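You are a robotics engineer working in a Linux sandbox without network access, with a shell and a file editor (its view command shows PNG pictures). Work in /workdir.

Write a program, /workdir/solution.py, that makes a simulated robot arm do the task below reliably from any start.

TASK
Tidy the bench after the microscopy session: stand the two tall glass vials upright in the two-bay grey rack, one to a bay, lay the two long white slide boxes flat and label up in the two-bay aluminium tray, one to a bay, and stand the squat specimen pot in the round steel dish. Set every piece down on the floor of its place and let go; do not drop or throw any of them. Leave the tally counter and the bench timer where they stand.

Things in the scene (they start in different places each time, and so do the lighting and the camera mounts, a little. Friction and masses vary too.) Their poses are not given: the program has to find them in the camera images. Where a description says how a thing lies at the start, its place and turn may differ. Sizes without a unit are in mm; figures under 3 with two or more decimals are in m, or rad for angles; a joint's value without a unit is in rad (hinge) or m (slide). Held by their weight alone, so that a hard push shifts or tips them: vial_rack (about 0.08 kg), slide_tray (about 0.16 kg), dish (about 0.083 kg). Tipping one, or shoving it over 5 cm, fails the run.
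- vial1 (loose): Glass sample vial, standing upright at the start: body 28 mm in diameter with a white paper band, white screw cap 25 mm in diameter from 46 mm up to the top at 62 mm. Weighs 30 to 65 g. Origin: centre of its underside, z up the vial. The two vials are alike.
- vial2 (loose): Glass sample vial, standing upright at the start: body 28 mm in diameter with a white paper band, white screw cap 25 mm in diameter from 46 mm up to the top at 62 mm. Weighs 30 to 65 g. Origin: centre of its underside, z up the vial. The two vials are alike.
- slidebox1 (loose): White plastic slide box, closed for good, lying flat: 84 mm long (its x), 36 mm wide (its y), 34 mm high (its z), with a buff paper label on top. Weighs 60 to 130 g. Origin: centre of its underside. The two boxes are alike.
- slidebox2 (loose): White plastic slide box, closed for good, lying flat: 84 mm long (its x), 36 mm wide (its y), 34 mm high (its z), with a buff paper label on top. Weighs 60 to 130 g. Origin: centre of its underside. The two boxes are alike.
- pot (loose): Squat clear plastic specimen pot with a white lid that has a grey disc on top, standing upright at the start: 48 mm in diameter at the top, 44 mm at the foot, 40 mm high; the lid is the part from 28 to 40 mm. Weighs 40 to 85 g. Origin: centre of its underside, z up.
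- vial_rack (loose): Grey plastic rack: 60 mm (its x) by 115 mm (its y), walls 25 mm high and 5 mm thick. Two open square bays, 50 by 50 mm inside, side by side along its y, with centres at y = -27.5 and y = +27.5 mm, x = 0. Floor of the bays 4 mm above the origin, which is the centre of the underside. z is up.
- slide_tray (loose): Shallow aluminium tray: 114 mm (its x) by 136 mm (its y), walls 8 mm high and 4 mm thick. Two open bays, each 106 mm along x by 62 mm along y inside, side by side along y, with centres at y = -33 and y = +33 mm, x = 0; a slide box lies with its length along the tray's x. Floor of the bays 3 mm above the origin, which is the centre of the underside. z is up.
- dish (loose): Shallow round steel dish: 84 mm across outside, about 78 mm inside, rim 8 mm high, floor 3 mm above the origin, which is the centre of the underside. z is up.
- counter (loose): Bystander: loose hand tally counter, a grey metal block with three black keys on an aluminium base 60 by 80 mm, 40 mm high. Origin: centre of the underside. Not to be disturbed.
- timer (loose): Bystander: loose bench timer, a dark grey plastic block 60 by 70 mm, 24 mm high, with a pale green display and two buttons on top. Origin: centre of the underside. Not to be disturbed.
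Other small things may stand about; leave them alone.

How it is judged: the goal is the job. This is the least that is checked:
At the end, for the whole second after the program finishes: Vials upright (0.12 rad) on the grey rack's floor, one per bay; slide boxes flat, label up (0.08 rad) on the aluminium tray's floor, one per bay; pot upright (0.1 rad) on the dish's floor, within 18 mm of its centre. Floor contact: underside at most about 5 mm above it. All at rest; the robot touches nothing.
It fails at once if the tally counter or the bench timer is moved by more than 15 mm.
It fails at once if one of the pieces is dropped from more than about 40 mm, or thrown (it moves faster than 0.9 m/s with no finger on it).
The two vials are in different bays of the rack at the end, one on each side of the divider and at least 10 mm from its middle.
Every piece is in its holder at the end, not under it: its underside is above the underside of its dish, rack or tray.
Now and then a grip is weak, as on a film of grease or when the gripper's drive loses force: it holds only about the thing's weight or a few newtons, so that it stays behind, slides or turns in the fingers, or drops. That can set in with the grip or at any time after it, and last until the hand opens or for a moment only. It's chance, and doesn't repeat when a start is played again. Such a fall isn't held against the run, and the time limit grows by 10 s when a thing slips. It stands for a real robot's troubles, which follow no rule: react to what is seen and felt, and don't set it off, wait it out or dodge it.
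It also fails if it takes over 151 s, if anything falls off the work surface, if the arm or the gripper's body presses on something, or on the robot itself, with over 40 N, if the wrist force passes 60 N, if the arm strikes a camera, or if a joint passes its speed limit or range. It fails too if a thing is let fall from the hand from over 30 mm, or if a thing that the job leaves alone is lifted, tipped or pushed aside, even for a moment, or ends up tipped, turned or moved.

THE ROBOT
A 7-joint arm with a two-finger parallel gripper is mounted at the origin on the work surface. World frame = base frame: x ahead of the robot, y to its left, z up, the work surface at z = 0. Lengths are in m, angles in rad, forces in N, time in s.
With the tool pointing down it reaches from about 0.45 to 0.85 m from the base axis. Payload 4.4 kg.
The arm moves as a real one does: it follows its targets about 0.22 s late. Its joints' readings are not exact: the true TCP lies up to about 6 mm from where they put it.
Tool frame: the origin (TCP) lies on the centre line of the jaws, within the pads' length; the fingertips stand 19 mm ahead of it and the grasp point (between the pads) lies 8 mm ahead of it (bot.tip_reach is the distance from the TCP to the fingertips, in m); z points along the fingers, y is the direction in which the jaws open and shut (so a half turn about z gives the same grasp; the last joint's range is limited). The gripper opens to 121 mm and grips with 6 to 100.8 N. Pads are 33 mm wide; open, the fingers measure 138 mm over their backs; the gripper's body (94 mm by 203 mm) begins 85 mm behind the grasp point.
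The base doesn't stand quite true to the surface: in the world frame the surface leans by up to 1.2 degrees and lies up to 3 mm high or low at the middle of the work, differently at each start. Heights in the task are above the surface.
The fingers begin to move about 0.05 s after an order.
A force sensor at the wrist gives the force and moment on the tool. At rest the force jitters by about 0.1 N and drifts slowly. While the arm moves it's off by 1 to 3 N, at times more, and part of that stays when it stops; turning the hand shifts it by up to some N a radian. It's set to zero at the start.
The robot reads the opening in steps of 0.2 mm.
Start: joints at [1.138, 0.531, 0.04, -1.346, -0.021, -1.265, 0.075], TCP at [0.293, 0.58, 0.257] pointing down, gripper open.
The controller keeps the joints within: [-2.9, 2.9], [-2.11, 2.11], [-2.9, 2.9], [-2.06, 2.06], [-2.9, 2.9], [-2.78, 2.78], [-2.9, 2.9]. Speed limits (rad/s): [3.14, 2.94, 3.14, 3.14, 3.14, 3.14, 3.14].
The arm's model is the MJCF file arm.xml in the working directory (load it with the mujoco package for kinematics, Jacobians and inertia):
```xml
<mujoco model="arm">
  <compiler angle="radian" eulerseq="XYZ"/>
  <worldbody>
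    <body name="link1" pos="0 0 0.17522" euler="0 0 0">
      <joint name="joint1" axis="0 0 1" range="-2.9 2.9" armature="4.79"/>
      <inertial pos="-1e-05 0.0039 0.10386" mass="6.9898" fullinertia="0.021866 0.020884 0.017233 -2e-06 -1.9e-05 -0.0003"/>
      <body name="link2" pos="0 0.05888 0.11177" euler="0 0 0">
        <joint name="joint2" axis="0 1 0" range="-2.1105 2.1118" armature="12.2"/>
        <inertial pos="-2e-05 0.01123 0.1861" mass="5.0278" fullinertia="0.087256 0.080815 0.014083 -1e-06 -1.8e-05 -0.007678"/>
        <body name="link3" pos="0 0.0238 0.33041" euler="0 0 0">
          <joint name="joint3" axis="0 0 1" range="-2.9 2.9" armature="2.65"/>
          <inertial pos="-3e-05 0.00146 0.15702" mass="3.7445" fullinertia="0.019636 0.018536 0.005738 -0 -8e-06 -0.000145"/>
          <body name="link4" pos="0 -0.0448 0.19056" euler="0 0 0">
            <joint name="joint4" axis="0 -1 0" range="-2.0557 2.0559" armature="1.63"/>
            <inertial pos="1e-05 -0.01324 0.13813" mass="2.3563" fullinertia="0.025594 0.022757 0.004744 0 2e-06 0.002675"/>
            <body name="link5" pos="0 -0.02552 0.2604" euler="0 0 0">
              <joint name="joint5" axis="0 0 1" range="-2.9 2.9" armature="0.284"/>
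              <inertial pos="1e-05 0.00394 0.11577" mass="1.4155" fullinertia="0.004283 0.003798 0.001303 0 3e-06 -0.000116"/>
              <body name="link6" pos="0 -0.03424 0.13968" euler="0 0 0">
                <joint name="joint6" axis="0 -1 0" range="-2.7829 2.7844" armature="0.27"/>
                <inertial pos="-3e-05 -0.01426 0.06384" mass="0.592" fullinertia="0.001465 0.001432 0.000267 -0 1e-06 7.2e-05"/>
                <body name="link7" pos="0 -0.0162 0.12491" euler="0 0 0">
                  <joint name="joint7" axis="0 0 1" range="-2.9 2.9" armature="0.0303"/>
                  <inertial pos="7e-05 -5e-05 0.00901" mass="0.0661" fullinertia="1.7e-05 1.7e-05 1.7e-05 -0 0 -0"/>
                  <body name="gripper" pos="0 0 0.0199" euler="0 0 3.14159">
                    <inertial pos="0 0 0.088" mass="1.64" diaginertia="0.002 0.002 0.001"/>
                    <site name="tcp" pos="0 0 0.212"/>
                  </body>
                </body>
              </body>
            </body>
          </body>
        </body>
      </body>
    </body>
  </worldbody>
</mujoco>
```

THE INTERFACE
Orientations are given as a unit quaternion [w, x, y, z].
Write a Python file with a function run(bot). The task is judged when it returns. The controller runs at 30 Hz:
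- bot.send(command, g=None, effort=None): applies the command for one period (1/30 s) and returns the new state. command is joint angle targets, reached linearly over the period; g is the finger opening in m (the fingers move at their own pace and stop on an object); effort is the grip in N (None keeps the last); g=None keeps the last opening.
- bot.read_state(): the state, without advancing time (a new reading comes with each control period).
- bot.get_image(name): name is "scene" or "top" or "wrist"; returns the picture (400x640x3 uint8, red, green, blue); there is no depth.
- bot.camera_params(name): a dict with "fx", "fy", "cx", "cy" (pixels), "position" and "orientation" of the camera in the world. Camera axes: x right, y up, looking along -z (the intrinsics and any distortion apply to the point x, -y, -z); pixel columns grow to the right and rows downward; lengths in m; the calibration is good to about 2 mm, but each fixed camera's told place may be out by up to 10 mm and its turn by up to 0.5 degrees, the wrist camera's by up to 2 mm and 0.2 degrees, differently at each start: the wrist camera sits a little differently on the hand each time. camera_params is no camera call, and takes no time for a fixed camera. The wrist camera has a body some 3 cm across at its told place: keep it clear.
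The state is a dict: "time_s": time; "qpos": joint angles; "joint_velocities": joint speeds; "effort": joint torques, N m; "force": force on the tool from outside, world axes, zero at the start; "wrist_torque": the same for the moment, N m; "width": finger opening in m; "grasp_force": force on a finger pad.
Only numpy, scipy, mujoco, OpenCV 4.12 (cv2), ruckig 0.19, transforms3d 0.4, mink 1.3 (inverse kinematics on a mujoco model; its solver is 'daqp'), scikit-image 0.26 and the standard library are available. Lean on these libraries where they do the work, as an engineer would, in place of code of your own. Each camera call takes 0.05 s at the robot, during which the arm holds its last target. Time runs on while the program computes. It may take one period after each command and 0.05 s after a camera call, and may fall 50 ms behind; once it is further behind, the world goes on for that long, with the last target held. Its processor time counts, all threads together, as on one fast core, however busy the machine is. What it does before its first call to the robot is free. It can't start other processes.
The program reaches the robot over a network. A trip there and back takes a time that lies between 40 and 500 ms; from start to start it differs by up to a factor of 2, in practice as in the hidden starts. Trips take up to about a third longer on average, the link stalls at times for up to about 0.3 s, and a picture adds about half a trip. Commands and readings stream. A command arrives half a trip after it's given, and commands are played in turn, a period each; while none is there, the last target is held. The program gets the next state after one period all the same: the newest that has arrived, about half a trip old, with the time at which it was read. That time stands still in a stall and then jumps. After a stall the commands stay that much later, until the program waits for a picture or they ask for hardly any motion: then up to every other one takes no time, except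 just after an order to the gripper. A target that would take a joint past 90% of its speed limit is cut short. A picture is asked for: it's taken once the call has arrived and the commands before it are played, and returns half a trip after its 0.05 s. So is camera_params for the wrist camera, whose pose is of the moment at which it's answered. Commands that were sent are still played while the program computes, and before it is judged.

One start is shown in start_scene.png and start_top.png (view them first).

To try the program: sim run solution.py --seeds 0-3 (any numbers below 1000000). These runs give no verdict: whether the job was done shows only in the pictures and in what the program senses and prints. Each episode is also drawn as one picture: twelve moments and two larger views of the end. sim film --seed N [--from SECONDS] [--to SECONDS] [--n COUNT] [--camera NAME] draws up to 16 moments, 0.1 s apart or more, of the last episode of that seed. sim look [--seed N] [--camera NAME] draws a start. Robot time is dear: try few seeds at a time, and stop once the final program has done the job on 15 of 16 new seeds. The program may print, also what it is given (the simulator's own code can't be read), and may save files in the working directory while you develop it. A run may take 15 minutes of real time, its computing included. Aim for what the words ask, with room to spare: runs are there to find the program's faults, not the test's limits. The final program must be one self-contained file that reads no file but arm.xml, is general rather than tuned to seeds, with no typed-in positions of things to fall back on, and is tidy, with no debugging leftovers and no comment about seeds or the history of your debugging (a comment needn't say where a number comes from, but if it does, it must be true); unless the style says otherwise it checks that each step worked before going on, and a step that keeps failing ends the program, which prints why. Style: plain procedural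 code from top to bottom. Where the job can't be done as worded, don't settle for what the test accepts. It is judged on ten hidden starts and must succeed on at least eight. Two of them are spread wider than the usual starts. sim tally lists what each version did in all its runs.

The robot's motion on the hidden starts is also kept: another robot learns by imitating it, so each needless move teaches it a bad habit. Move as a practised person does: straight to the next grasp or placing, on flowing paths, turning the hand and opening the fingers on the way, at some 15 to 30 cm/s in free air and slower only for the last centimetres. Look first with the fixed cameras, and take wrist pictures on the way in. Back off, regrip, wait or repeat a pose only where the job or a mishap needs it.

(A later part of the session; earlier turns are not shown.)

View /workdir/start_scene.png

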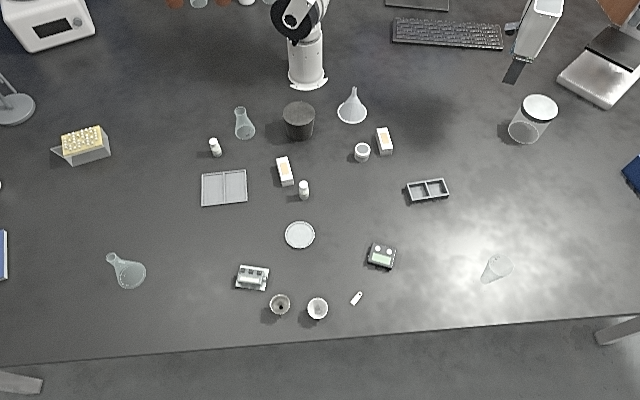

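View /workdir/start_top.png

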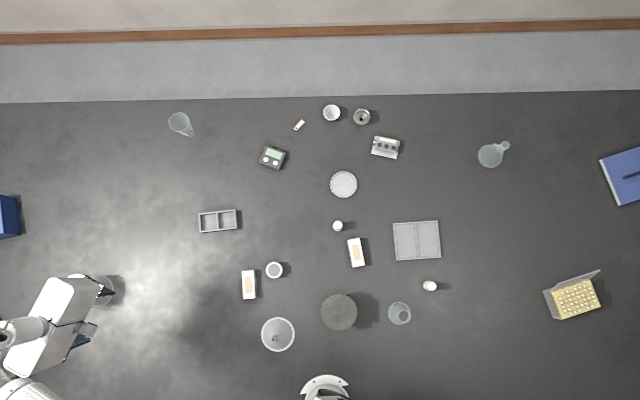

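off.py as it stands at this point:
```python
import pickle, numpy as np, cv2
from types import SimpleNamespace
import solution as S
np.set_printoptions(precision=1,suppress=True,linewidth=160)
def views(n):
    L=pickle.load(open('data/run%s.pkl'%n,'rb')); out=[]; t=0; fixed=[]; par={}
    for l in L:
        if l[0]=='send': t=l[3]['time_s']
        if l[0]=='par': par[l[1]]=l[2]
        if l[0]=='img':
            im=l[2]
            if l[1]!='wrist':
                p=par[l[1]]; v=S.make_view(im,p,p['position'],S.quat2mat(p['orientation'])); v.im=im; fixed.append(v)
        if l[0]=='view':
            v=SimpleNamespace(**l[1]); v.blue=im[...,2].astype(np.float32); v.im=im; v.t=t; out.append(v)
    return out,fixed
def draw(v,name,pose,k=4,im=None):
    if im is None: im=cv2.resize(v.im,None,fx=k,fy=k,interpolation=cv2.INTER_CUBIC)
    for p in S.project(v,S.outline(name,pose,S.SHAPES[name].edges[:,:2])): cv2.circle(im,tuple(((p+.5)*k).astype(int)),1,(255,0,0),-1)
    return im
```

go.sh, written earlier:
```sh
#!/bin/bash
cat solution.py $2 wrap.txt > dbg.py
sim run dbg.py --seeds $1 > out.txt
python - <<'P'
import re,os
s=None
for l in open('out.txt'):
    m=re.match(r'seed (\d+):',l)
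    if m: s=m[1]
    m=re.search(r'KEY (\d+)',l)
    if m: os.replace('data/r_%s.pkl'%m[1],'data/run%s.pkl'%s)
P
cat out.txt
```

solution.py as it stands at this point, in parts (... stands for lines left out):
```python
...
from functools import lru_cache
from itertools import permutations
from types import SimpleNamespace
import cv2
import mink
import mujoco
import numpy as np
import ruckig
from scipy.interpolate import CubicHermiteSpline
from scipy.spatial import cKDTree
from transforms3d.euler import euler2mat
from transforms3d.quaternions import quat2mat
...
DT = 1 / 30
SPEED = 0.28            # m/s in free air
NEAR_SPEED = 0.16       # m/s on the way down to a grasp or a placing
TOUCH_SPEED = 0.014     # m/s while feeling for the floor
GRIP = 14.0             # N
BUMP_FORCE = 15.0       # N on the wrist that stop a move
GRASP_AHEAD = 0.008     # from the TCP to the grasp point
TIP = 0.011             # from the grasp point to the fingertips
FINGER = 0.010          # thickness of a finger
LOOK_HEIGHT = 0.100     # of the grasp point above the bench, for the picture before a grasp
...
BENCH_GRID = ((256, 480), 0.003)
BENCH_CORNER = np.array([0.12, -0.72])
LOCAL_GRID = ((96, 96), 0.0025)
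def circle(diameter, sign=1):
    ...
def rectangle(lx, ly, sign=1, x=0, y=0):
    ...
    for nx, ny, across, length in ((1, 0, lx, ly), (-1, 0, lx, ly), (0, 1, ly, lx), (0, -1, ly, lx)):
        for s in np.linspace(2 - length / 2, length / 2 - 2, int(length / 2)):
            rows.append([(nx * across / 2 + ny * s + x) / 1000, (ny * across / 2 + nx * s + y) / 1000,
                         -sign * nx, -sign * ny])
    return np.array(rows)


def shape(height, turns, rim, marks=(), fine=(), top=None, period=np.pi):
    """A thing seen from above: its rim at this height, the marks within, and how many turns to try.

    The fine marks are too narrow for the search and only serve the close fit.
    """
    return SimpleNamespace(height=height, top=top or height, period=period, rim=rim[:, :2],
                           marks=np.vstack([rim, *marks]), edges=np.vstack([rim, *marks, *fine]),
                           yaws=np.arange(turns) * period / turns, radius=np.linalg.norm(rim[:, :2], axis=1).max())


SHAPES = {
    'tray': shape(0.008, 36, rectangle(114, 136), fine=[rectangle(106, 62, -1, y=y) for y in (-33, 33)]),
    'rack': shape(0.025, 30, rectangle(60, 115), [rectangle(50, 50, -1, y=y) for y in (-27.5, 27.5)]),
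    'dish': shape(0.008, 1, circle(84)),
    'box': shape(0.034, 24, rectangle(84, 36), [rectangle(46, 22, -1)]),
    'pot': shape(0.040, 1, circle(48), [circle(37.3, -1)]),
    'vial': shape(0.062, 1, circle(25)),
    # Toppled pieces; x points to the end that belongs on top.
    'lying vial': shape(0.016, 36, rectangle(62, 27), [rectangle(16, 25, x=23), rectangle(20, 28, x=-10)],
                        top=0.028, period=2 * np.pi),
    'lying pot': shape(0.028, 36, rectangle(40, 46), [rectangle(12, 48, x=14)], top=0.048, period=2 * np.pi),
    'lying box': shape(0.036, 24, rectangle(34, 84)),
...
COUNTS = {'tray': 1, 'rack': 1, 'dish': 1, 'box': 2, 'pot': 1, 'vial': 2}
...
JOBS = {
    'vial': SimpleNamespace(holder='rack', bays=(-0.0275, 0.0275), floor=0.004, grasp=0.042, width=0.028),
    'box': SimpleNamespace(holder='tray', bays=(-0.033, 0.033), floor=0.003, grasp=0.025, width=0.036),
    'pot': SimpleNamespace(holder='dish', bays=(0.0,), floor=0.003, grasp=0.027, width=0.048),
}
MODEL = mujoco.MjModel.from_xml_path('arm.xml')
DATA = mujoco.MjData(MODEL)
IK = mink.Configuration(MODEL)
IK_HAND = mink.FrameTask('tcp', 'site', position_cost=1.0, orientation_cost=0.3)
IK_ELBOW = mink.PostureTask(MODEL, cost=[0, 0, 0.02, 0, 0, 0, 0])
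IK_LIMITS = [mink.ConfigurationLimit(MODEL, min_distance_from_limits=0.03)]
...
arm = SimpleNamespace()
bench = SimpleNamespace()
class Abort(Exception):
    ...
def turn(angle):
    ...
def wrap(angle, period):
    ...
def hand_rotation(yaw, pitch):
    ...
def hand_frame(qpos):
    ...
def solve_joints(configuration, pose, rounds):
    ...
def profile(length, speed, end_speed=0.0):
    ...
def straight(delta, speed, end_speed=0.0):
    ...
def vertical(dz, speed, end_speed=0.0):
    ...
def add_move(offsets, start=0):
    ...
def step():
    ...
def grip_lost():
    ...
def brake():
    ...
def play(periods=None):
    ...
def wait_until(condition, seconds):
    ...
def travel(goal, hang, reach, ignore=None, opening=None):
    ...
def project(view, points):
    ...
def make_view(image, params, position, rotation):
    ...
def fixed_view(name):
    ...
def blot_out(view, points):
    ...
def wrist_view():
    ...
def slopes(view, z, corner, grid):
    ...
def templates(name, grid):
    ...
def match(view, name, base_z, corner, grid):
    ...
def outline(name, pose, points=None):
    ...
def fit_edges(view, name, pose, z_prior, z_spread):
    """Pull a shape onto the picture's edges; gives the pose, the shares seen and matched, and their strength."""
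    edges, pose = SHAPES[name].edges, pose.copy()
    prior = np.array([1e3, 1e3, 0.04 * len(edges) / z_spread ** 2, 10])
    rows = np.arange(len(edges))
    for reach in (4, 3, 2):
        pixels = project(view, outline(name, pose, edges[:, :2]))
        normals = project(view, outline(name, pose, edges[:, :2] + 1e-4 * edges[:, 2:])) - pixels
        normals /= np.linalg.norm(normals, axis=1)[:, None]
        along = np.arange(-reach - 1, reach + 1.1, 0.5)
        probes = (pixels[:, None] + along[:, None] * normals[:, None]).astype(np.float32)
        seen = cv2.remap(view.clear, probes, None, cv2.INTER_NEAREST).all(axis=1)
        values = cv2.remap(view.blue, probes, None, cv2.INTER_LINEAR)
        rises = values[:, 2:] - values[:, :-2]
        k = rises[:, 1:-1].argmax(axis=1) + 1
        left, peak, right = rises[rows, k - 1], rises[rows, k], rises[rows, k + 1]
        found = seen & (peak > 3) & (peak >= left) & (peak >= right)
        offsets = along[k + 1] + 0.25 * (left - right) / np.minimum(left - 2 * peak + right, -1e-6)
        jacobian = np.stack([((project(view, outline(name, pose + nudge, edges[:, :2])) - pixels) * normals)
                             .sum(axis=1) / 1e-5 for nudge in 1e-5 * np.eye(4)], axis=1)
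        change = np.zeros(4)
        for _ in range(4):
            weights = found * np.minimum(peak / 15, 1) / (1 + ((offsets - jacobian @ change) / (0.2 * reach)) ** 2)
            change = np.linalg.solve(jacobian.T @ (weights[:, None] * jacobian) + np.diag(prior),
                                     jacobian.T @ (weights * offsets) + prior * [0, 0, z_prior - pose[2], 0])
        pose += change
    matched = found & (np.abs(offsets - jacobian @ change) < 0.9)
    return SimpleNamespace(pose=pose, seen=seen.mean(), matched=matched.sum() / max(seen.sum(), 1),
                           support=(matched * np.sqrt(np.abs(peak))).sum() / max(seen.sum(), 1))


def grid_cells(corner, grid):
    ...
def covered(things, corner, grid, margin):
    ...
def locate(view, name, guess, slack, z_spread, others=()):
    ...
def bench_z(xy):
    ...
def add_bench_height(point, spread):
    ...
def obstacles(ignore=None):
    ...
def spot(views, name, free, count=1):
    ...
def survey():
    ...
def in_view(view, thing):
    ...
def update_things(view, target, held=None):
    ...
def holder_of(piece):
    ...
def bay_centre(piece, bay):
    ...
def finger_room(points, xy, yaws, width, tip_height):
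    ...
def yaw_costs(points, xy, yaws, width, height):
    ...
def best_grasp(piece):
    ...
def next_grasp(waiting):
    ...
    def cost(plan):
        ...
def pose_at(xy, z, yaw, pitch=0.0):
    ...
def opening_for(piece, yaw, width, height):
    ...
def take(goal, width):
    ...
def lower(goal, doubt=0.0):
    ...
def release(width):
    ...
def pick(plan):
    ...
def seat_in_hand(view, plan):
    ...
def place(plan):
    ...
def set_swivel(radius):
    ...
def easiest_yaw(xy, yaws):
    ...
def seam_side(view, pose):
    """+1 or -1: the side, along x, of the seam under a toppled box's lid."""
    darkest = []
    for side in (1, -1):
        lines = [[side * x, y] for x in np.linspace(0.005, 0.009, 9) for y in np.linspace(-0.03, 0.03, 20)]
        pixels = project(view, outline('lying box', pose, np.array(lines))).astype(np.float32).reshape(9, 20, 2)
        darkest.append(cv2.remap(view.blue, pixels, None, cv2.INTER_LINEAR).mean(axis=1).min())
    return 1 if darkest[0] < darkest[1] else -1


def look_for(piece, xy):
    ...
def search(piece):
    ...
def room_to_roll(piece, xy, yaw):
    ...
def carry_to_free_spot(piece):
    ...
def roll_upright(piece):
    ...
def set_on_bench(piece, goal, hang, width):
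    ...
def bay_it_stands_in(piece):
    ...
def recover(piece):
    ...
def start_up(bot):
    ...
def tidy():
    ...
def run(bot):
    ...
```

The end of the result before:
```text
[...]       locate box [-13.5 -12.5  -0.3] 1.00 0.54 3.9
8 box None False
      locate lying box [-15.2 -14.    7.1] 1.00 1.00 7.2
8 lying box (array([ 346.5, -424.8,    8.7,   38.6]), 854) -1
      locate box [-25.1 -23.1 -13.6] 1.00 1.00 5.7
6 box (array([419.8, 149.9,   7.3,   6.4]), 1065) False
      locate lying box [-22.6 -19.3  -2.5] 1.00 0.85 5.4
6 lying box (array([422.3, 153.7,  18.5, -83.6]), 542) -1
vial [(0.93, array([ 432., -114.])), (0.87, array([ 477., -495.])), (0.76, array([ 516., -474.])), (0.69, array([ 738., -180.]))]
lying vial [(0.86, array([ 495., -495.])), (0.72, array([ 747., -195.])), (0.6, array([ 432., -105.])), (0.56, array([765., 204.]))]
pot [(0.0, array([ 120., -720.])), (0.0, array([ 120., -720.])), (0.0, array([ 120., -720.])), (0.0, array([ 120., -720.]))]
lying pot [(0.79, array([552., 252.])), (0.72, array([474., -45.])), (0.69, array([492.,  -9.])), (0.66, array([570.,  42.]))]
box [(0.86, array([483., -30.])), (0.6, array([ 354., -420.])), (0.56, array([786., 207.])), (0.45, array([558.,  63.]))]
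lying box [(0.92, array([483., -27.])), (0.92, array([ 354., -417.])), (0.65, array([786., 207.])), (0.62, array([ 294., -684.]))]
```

```bash
cd /workdir; python - <<'E'
s=open('solution.py').read()
def rep(a,b):
    global s
    assert s.count(a)>=1,a
    s=s.replace(a,b)
def between(a,b,new):
    global s
    i=s.index(a); j=s.index(b,i) if b else len(s); s=s[:i]+new+s[j:]
between("def shape(","SHAPES = {",'''def shape(height, turns, rim, marks=(), edges=None, top=None, period=np.pi):
    """A thing seen from above: its rim at this height, the marks within, and how many turns to try.

    The search uses the rim and the marks; so does the close fit, unless other edges are given.
    """
    marks = np.vstack([rim, *marks])
    return SimpleNamespace(height=height, top=top or height, period=period, yaws=np.arange(turns) * period / turns,
                           rim=rim[:, :2], radius=np.linalg.norm(rim[:, :2], axis=1).max(),
                           marks=marks, edges=marks if edges is None else np.vstack(edges))


TRAY_WALLS = [rectangle(114, 136)] + [rectangle(106, 62, -1, y=y) for y in (-33, 33)]
CAP_AND_BAND = [rectangle(16, 25, x=23), rectangle(20, 28, x=-10)]
LID = [rectangle(12, 48, x=14)]
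''')
rep("rectangle(114, 136), fine=[rectangle(106, 62, -1, y=y) for y in (-33, 33)])","rectangle(114, 136), edges=TRAY_WALLS)")
between("    'lying vial'","    'lying box'","""    'lying vial': shape(0.016, 36, rectangle(62, 28), CAP_AND_BAND, CAP_AND_BAND, top=0.028, period=2 * np.pi),
    'lying pot': shape(0.028, 36, rectangle(40, 47), LID, LID, top=0.048, period=2 * np.pi),
""")
open('solution.py','w').write(s)
E
cat > t5.py <<'E'
from off import *
V,F=views('lay13')
for name,vs,xy in(('vial',(1,2),(.4877,-.502)),('pot',(4,5),(.5526,.2337))):
  for i in vs+(vs[0]-1,):
    v=V[i]; c=v.hand[:2]
    for sh in (name,'lying '+name):
        f=S.locate(v,sh,np.r_[c+.02,v.hand[2]-(.14 if i==vs[1] else .1),0],.075,.008 if name=='box' else .003)
        print(i,sh,f and (f.pose*[1e3,1e3,1e3,57.3], round(f.support*f.matched*len(S.SHAPES[sh].edges))))
E
python t5.py
```

```text
      locate vial [ -3.  -18.2   1. ] 1.00 0.44 2.2
1 vial None
      locate lying vial [-18.7 -18.6   1.2] 1.00 0.68 3.6
1 lying vial (array([ 489.3, -500.8,    2.5, -137.8]), 215)
      locate vial [-13.4 -16.3   0.4] 1.00 0.44 2.4
2 vial None
      locate lying vial [-17.1 -15.    1. ] 1.00 0.78 4.5
2 lying vial (array([ 490.5, -497.1,    1.9, -135.9]), 312)
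      locate vial [-24.1 -36.6  -0.5] 0.72 0.61 3.3
0 vial (array([346.7, 364.4,  21.3,   4.2]), 77)
      locate lying vial [-41.2 -31.6   0.2] 0.53 0.28 1.4
0 lying vial None
      locate pot [-26.9  -7.6  -0.2] 1.00 0.17 0.7
4 pot None
      locate lying pot [-29.   -9.5   1. ] 1.00 0.88 5.2
4 lying pot (array([543.6, 244.6,   8.2, -68.7]), 274)
      locate pot [-19.6 -34.6  -0.1] 1.00 0.23 0.9
5 pot None
      locate lying pot [-32.1  -5.2  -0.3] 1.00 0.63 3.9
5 lying pot (array([540.4, 248.5,   7.4, -69.5]), 147)
      locate pot [-21.9 -21.6  -2.5] 1.00 1.00 6.5
3 pot (array([ 372. , -301.5,    8.3,    2.7]), 858)
      locate lying pot [-17.2 -23.3   0. ] 1.00 0.17 1.1
3 lying pot None
```

```bash
cd /workdir; python - <<'E'
s=open('solution.py').read()
def rep(a,b):
    global s
    assert s.count(a)>=1,a
    s=s.replace(a,b)
rep("    matched = found & (np.abs(offsets - jacobian @ change) < 0.9)\n","    tolerance = 1.6 if name.startswith('lying') else 0.9    # pixels; a lying cylinder is not flat\n    matched = found & (np.abs(offsets - jacobian @ change) < tolerance)\n")
open('solution.py','w').write(s)
E
python t5.py | grep locate
cat > drop.txt <<'E'


_step, _place = step, place
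H = SimpleNamespace(n=None, done=set(), rng=None)
def place(plan):
    if H.rng is None: H.rng = np.random.default_rng(int(abs(plan.piece.pose[0]) * 1e5))
    if id(plan.piece) not in H.done and (plan.piece.name == 'vial' or len(H.done) < 2):
        H.done.add(id(plan.piece))
        d = np.linalg.norm(bay_centre(plan.piece, plan.bay) - plan.piece.pose[:2])
        H.n = int(H.rng.uniform(14, 38 + d / .28 * 30)); print('   DROP in', H.n)
    r = _place(plan); H.n = None
    return r
def step():
    if H.n is not None and arm.held_width:
        H.n -= 1
        if H.n == 0: arm.opening = arm.held_width + .004
        if H.n == -7: arm.opening = 0.0; H.n = None
    _step()
E
./go.sh 7-9 drop.txt
```

```text
      locate vial [ -3.  -18.2   1. ] 1.00 0.44 2.2
      locate lying vial [-18.7 -18.6   1.2] 1.00 0.86 4.7
      locate vial [-13.4 -16.3   0.4] 1.00 0.44 2.4
      locate lying vial [-17.1 -15.    1. ] 1.00 0.99 5.8
      locate vial [-24.1 -36.6  -0.5] 0.72 0.61 3.3
      locate lying vial [-45.2 -31.2   0.2] 0.48 0.48 2.5
      locate pot [-26.9  -7.6  -0.2] 1.00 0.17 0.7
      locate lying pot [-29.   -9.5   1. ] 1.00 1.00 5.8
      locate pot [-19.6 -34.6  -0.1] 1.00 0.23 0.9
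      locate lying pot [-32.   -5.2  -0.3] 1.00 0.87 5.2
      locate pot [-21.9 -21.6  -2.5] 1.00 1.00 6.5
      locate lying pot [-17.2 -23.3   0. ] 1.00 0.33 2.0
seed 7: stopped at 6.09 s: the force at the wrist passed 60 N (6.09 s, 0.16 s of it while the program computed)
  peaks (forces smoothed over 0.04 s; joint_speed as a share of its limit): {'wrist_N': 60.44, 'joint_speed': 0.33}
  printed:
    0.0417 box w 0.036 yaw 0.39 0.00 cost 0.53
          locate tray [ 2.8  2.7 14. ] 0.97 0.89 4.6
          locate box [-0.9  1.7 -2.1] 0.90 1.00 5.9
       grip 4.0917 0.035868 14.0
       DROP in 39
          locate box [ 0.1 -0.  -1.2] 0.41 0.82 3.9
          locate tray [-0.8  0.5  0.1] 0.46 0.91 5.1
       touch 5.97 z 15.7 [-9.7 -5.1 46.9] 0.027999 True
seed 8: ran (95.96 s, 0.47 s of it while the program computed)
  peaks (forces smoothed over 0.04 s; joint_speed as a share of its limit): {'wrist_N': 27.77, 'joint_speed': 0.64}
  printed:
    0.0417 vial w 0.028 yaw 0.26 0.16 cost 0.44
          locate vial [-4.4  8.6  3.1] 1.00 0.95 6.5
       grip 3.45 0.027267 14.0
       DROP in 41
    Trouble with a vial: it slipped out of the fingers.
          locate vial [ -4.1 -51.5   0.5] 1.00 0.36 2.0
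          locate lying vial [-12.6 -68.2   0.3] 0.69 0.95 5.2
          locate rack [ 5.4 -0.   3.5] 1.00 0.97 5.8
          locate dish [ 1.6 -2.   1.7] 0.83 1.00 6.7
          locate box [0.3 0.8 0.1] 0.96 0.78 4.8
          locate box [ 0. -0.  0.] 0.96 0.78 4.8
          locate box [29.8 14.8  0.1] 0.26 0.29 0.7
       found lying vial [ 0.533 -0.02   0.003 -1.574] 7.05
       grip 9.625 0.027450000000000002 14.0
       touch 12.79 z -0.1 [ 0.7 -0.2  4.7] 0.027450000000000002 False
          locate vial [-3.5 11.5  0.3] 1.00 0.49 2.7
          locate lying vial [2.  0.2 0.3] 1.00 0.99 5.9
       found lying vial [ 0.49   0.207  0.007 -1.193] 14.7417
       grip 17.3083 0.027267 14.0
          locate vial [-5.8 11.8  0.4] 1.00 0.51 2.7
          locate lying vial [-1.1  0.7  0.2] 1.00 0.99 5.9
       found lying vial [ 0.49   0.207  0.007 -1.218] 20.175
       grip 22.9417 0.027267 14.0
       touch 27.24 z -1.1 [-0.4  0.2  5.7] 0.027267 False
          locate vial [  7.3 -13.2  -0.4] 1.00 0.95 6.5
          locate lying vial [ 16.2 -32.    0.1] 1.00 0.42 2.3
          locate box [0. 0. 0.] 0.00 0.00 0.0
       found vial [0.497 0.193 0.006 0.02 ] 29.8833
    29.8833 vial w 0.028 yaw 0.28 0.19 cost 0.21
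          locate vial [ 0.2  0.9 -0.6] 1.00 0.95 6.5
       grip 32.5917 0.027084 14.1
          locate rack [ 1.4 -1.3  0.5] 0.61 0.97 5.1
       touch 36.84 z -3.1 [-1.1  2.3 17.9] 0.027450000000000002 True
    37.1083 pot w 0.048 yaw -0.26 -0.56 cost 0.34
          locate pot [ 4.2 -0.2  0.7] 1.00 1.00 6.2
          locate vial [ 0.4 -1.7  0.5] 1.00 1.00 6.9
       grip 39.9833 0.04758 14.0
       DROP in 19
    Trouble with a pot: it slipped out of the fingers.
          locate pot [-25.3 -71.   -0.6] 0.87 1.00 5.9
          locate lying pot [-27.8  19.8  -0.2] 1.00 0.50 2.5
       found pot [ 0.424 -0.158  0.006 -0.108] 43.4
    43.4 pot w 0.048 yaw -0.37 -0.56 cost 0.20
          locate pot [ 0.3 -0.7  0.3] 1.00 1.00 6.2
       grip 45.5083 0.04758 14.0
          locate pot [ 0.2  0.2 -0.1] 0.30 0.82 3.7
          locate dish [-1.5  2.3  0. ] 0.41 1.00 7.5
       touch 49.83 z 1.1 [-1.3  1.6 11.6] 0.04758 False
    50.0083 box w 0.036 yaw -0.15 0.09 cost 0.57
          locate box [-0.6  0.3 -0.1] 0.89 0.95 6.2
       grip 53.1667 0.035868 14.0
          locate box [-0.5  0.5 -1.6] 0.41 0.87 3.9
          locate tray [1.1 1.  1.5] 0.50 0.97 5.3
       touch 57.15 z 0.8 [-1.5  3.3 14.2] 0.035868 False
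    57.4833 vial w 0.028 yaw 0.38 -0.85 cost 0.37
          locate vial [ 0.4 -0.8 -0.2] 1.00 1.00 6.8
       grip 60.3667 0.027267 14.0
       DROP in 34
    Trouble with a vial: it slipped out of the fingers.
          locate vial [ -9.6 -20.5   0.3] 1.00 0.38 2.2
          locate lying vial [-12.   -1.3   1. ] 1.00 0.91 5.7
          locate rack [0.4 0.7 0.3] 0.68 0.89 4.7
          locate box [ 0.7  0.4 -1.7] 1.00 1.00 5.6
          locate vial [ 1.   0.5 -0.3] 0.90 0.94 5.4
       found lying vial [ 0.54  -0.172  0.007  1.273] 63.9417
       grip 66.3417 0.027450000000000002 14.0
       touch 69.14 z 4.2 [ 0.5  3.9 14.6] 0.027450000000000002 False
          locate vial [ -9.1 -14.3   0. ] 1.00 0.41 2.4
          locate lying vial [ 0.7 -0.6  0.6] 1.00 0.88 5.2
       found lying vial [ 0.438 -0.3    0.008  0.981] 70.7667
       grip 73.3333 0.027267 14.0
       touch 77.90 z 2.4 [0.6 1.2 5.5] 0.027267 False
          locate vial [ 8.5 13.6 -0.3] 1.00 0.92 5.8
          locate lying vial [16.3 28.1  0.1] 1.00 0.40 2.0
       found vial [ 0.447 -0.286  0.007 -0.03 ] 80.35
    80.35 vial w 0.028 yaw -1.34 -1.11 cost 0.14
          locate vial [ 0.3  0.1 -1. ] 1.00 0.95 5.5
       grip 82.7833 0.027267 16.2
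          locate rack [-0.6  0.5  0.8] 0.66 0.92 5.4
       touch 86.40 z -0.3 [-0.2  1.  10. ] 0.027084 False
    86.7 box w 0.036 yaw -1.31 0.06 cost 1.05
          locate box [ 1.6 -2.7  0.3] 0.72 1.00 5.6
       grip 89.475 0.035868 14.0
          locate box [-0.2  0.7 -1. ] 0.41 0.77 3.4
          locate tray [ 0.6 -1.1  0.2] 0.48 0.97 5.2
       touch 93.42 z 1.3 [-0.8  3.4 14.9] 0.035868 False
    KEY 399069
seed 9: ran (103.79 s, 0.44 s of it while the program computed)
  peaks (forces smoothed over 0.04 s; joint_speed as a share of its limit): {'wrist_N': 29.33, 'joint_speed': 0.89}
  printed:
    0.05 pot w 0.048 yaw 1.05 1.05 cost 0.40
          locate rack [-10.2  -0.8   4.4] 0.94 0.99 4.9
          locate pot [-1.4 -0.3  0.6] 0.92 0.93 5.2
       grip 3.325 0.04758 14.2
       DROP in 73
    Trouble with a pot: it slipped out of the fingers.
          locate pot [ -8.1 -15.1   0. ] 1.00 0.17 0.8
          locate lying pot [ -5.7 -49.3   0.1] 0.92 0.44 1.7
       leads [(0.0, array([ 0.12, -0.72])), (0.0, array([ 0.12, -0.72])), (0.84, array([ 0.537, -0.252])), (0.69, array([0.468, 0.414]))]
          locate pot [-3.7 -1.1 -0.3] 1.00 0.19 0.8
          locate lying pot [-5.5 -2.5  0.8] 1.00 0.98 5.8
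          locate vial [ 3.4 -2.8  0.6] 0.72 0.93 6.3
       found lying pot [ 0.531 -0.254  0.004 -0.076] 16.4333
       grip 19.7917 0.040992 13.6
       touch 22.52 z 7.8 [ 2.   4.6 20.6] 0.040809 False
          locate pot [ 1.9 -2.1 -0.2] 1.00 0.27 1.3
          locate lying pot [ 0.5 -1.5  0.8] 1.00 1.00 5.8
       found lying pot [ 0.287 -0.448  0.004  0.594] 24.2417
       grip 26.7417 0.071004 8.6
          locate pot [ 0.8  2.5 -0.3] 1.00 0.27 1.3
          locate lying pot [3.4 4.  0.6] 1.00 0.98 5.7
       found lying pot [ 0.29  -0.444  0.004  0.588] 29.325
       grip 31.9167 0.047763 14.1
       touch 35.38 z 13.0 [-1.1  3.1 11.6] 0.04758 False
          locate pot [-1.9  2.1  3. ] 1.00 0.98 6.1
          locate lying pot [ 3.1  9.1 -0. ] 1.00 0.33 2.1
       found pot [ 0.293 -0.438  0.006  0.064] 38.0417
    38.0417 pot w 0.048 yaw -2.55 -2.62 cost 0.06
          locate pot [ 0.3 -0.7  1.6] 1.00 0.99 5.9
       grip 40.3917 0.04758 14.5
          locate pot [-0.8  0.9 -0.6] 0.31 0.88 3.9
          locate dish [ 0.1 -0.7  0.6] 0.28 1.00 6.6
       touch 42.87 z 4.0 [-1.4  3.6 25. ] 0.047397 False
    43.1667 vial w 0.028 yaw -2.51 -1.85 cost 0.32
          locate vial [1.9 2.4 0.9] 1.00 0.85 5.4
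          locate vial [0.8 2.3 0.1] 0.77 1.00 5.9
       grip 45.6167 0.027267 14.0
       DROP in 68
    Trouble with a vial: it slipped out of the fingers.
          locate vial [ 29.2 -23.1   0. ] 1.00 0.44 2.4
          locate lying vial [ 41.9 -12.4   0.2] 1.00 0.98 5.8
          locate rack [-1.7  0.2 -0.6] 0.51 1.00 5.1
       found lying vial [0.514 0.361 0.006 0.898] 49.9667
       grip 53.2833 0.027450000000000002 13.9
       touch 56.56 z -3.8 [-3.3  0.5 18.1] 0.027450000000000002 False
          locate vial [ 2.4 -0.8 -0.1] 1.00 0.49 2.8
          locate lying vial [ 2.8 -0.6  0.6] 1.00 0.95 5.5
       found lying vial [0.468 0.254 0.006 2.065] 58.4833
       grip 61.0917 0.027267 14.0
       touch 65.15 z 0.3 [-1.4 -0.8  6. ] 0.027267 False
          locate vial [-6.9 14.7  0.1] 1.00 0.72 4.7
          locate lying vial [8.3 4.7 0. ] 1.00 0.36 1.9
       found vial [0.461 0.268 0.006 0.001] 67.625
    67.625 vial w 0.028 yaw 2.10 2.08 cost 0.07
          locate vial [ 0.6  0.1 -1.4] 1.00 0.95 5.9
       grip 69.95 0.027084 14.0
          locate rack [ 1.8  0.3 -0.2] 0.69 0.97 5.2
       touch 72.78 z 1.0 [-1.6 -0.4 16.2] 0.027084 False
    73.0833 box w 0.036 yaw 1.57 -0.26 cost 0.55
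          locate box [ 1.4  2.4 -0. ] 0.83 1.00 5.4
       grip 76.3667 0.035868 14.0
          locate box [-1.5 -0.6 -1.2] 0.36 0.79 3.4
          locate tray [ 2.9 -2.7  1.3] 0.55 0.97 4.9
       touch 79.65 z -0.4 [-1.   2.2 11.6] 0.035868 False
    79.95 vial w 0.028 yaw -0.36 -0.54 cost 0.53
          locate box [-0.7  1.  -1.4] 0.99 0.94 5.3
          locate vial [-2.3 -3.5  0.4] 0.69 0.93 5.9
       grip 83.25 0.027450000000000002 15.3
       DROP in 15
    Trouble with a vial: it slipped out of the fingers.
          locate vial [-21.3 -66.1   0.6] 1.00 0.95 6.1
          locate lying vial [-18.  -64.8   0.1] 1.00 0.42 2.3
       found vial [ 0.398 -0.231  0.004 -0.04 ] 85.95
    85.95 vial w 0.028 yaw -0.56 -0.54 cost 0.23
          locate vial [ 0.1 -0.1  0.1] 1.00 0.95 6.1
       grip 88.1083 0.027267 15.9
          locate rack [-1.8 -1.5  0.3] 0.64 0.85 4.2
       touch 93.22 z -2.9 [-1.  -2.5 11.1] 0.027267 False
    93.525 box w 0.036 yaw 0.48 -0.25 cost 1.13
          locate box [-0.5  0.   0.9] 0.73 0.98 5.2
       grip 97.5333 0.035868 14.0
          locate box [-1.9 -0.6 -1.3] 0.34 0.90 3.4
          locate tray [-1.5  0.9  0.1] 0.50 0.93 4.4
       no touch
    Trouble with a box: the floor was not felt where it should be.
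          locate box [-0.7 -0.4 -1.2] 1.00 0.99 5.0
          locate lying box [-0.1 -0.4  0.6] 1.00 1.00 5.8
          locate tray [0.1 0.6 0.2] 0.91 0.92 4.2
          locate box [-1.6 -0.5 -1. ] 0.87 1.00 5.2
       found box [ 0.678  0.052  0.004 -0.243] 102.3167
    KEY 389227
seed 7 drawn, picture: /workdir/pics/film_38_7.png
seed 8 drawn, picture: /workdir/pics/film_38_8.png
seed 9 drawn, picture: /workdir/pics/film_38_9.png
3 run
```

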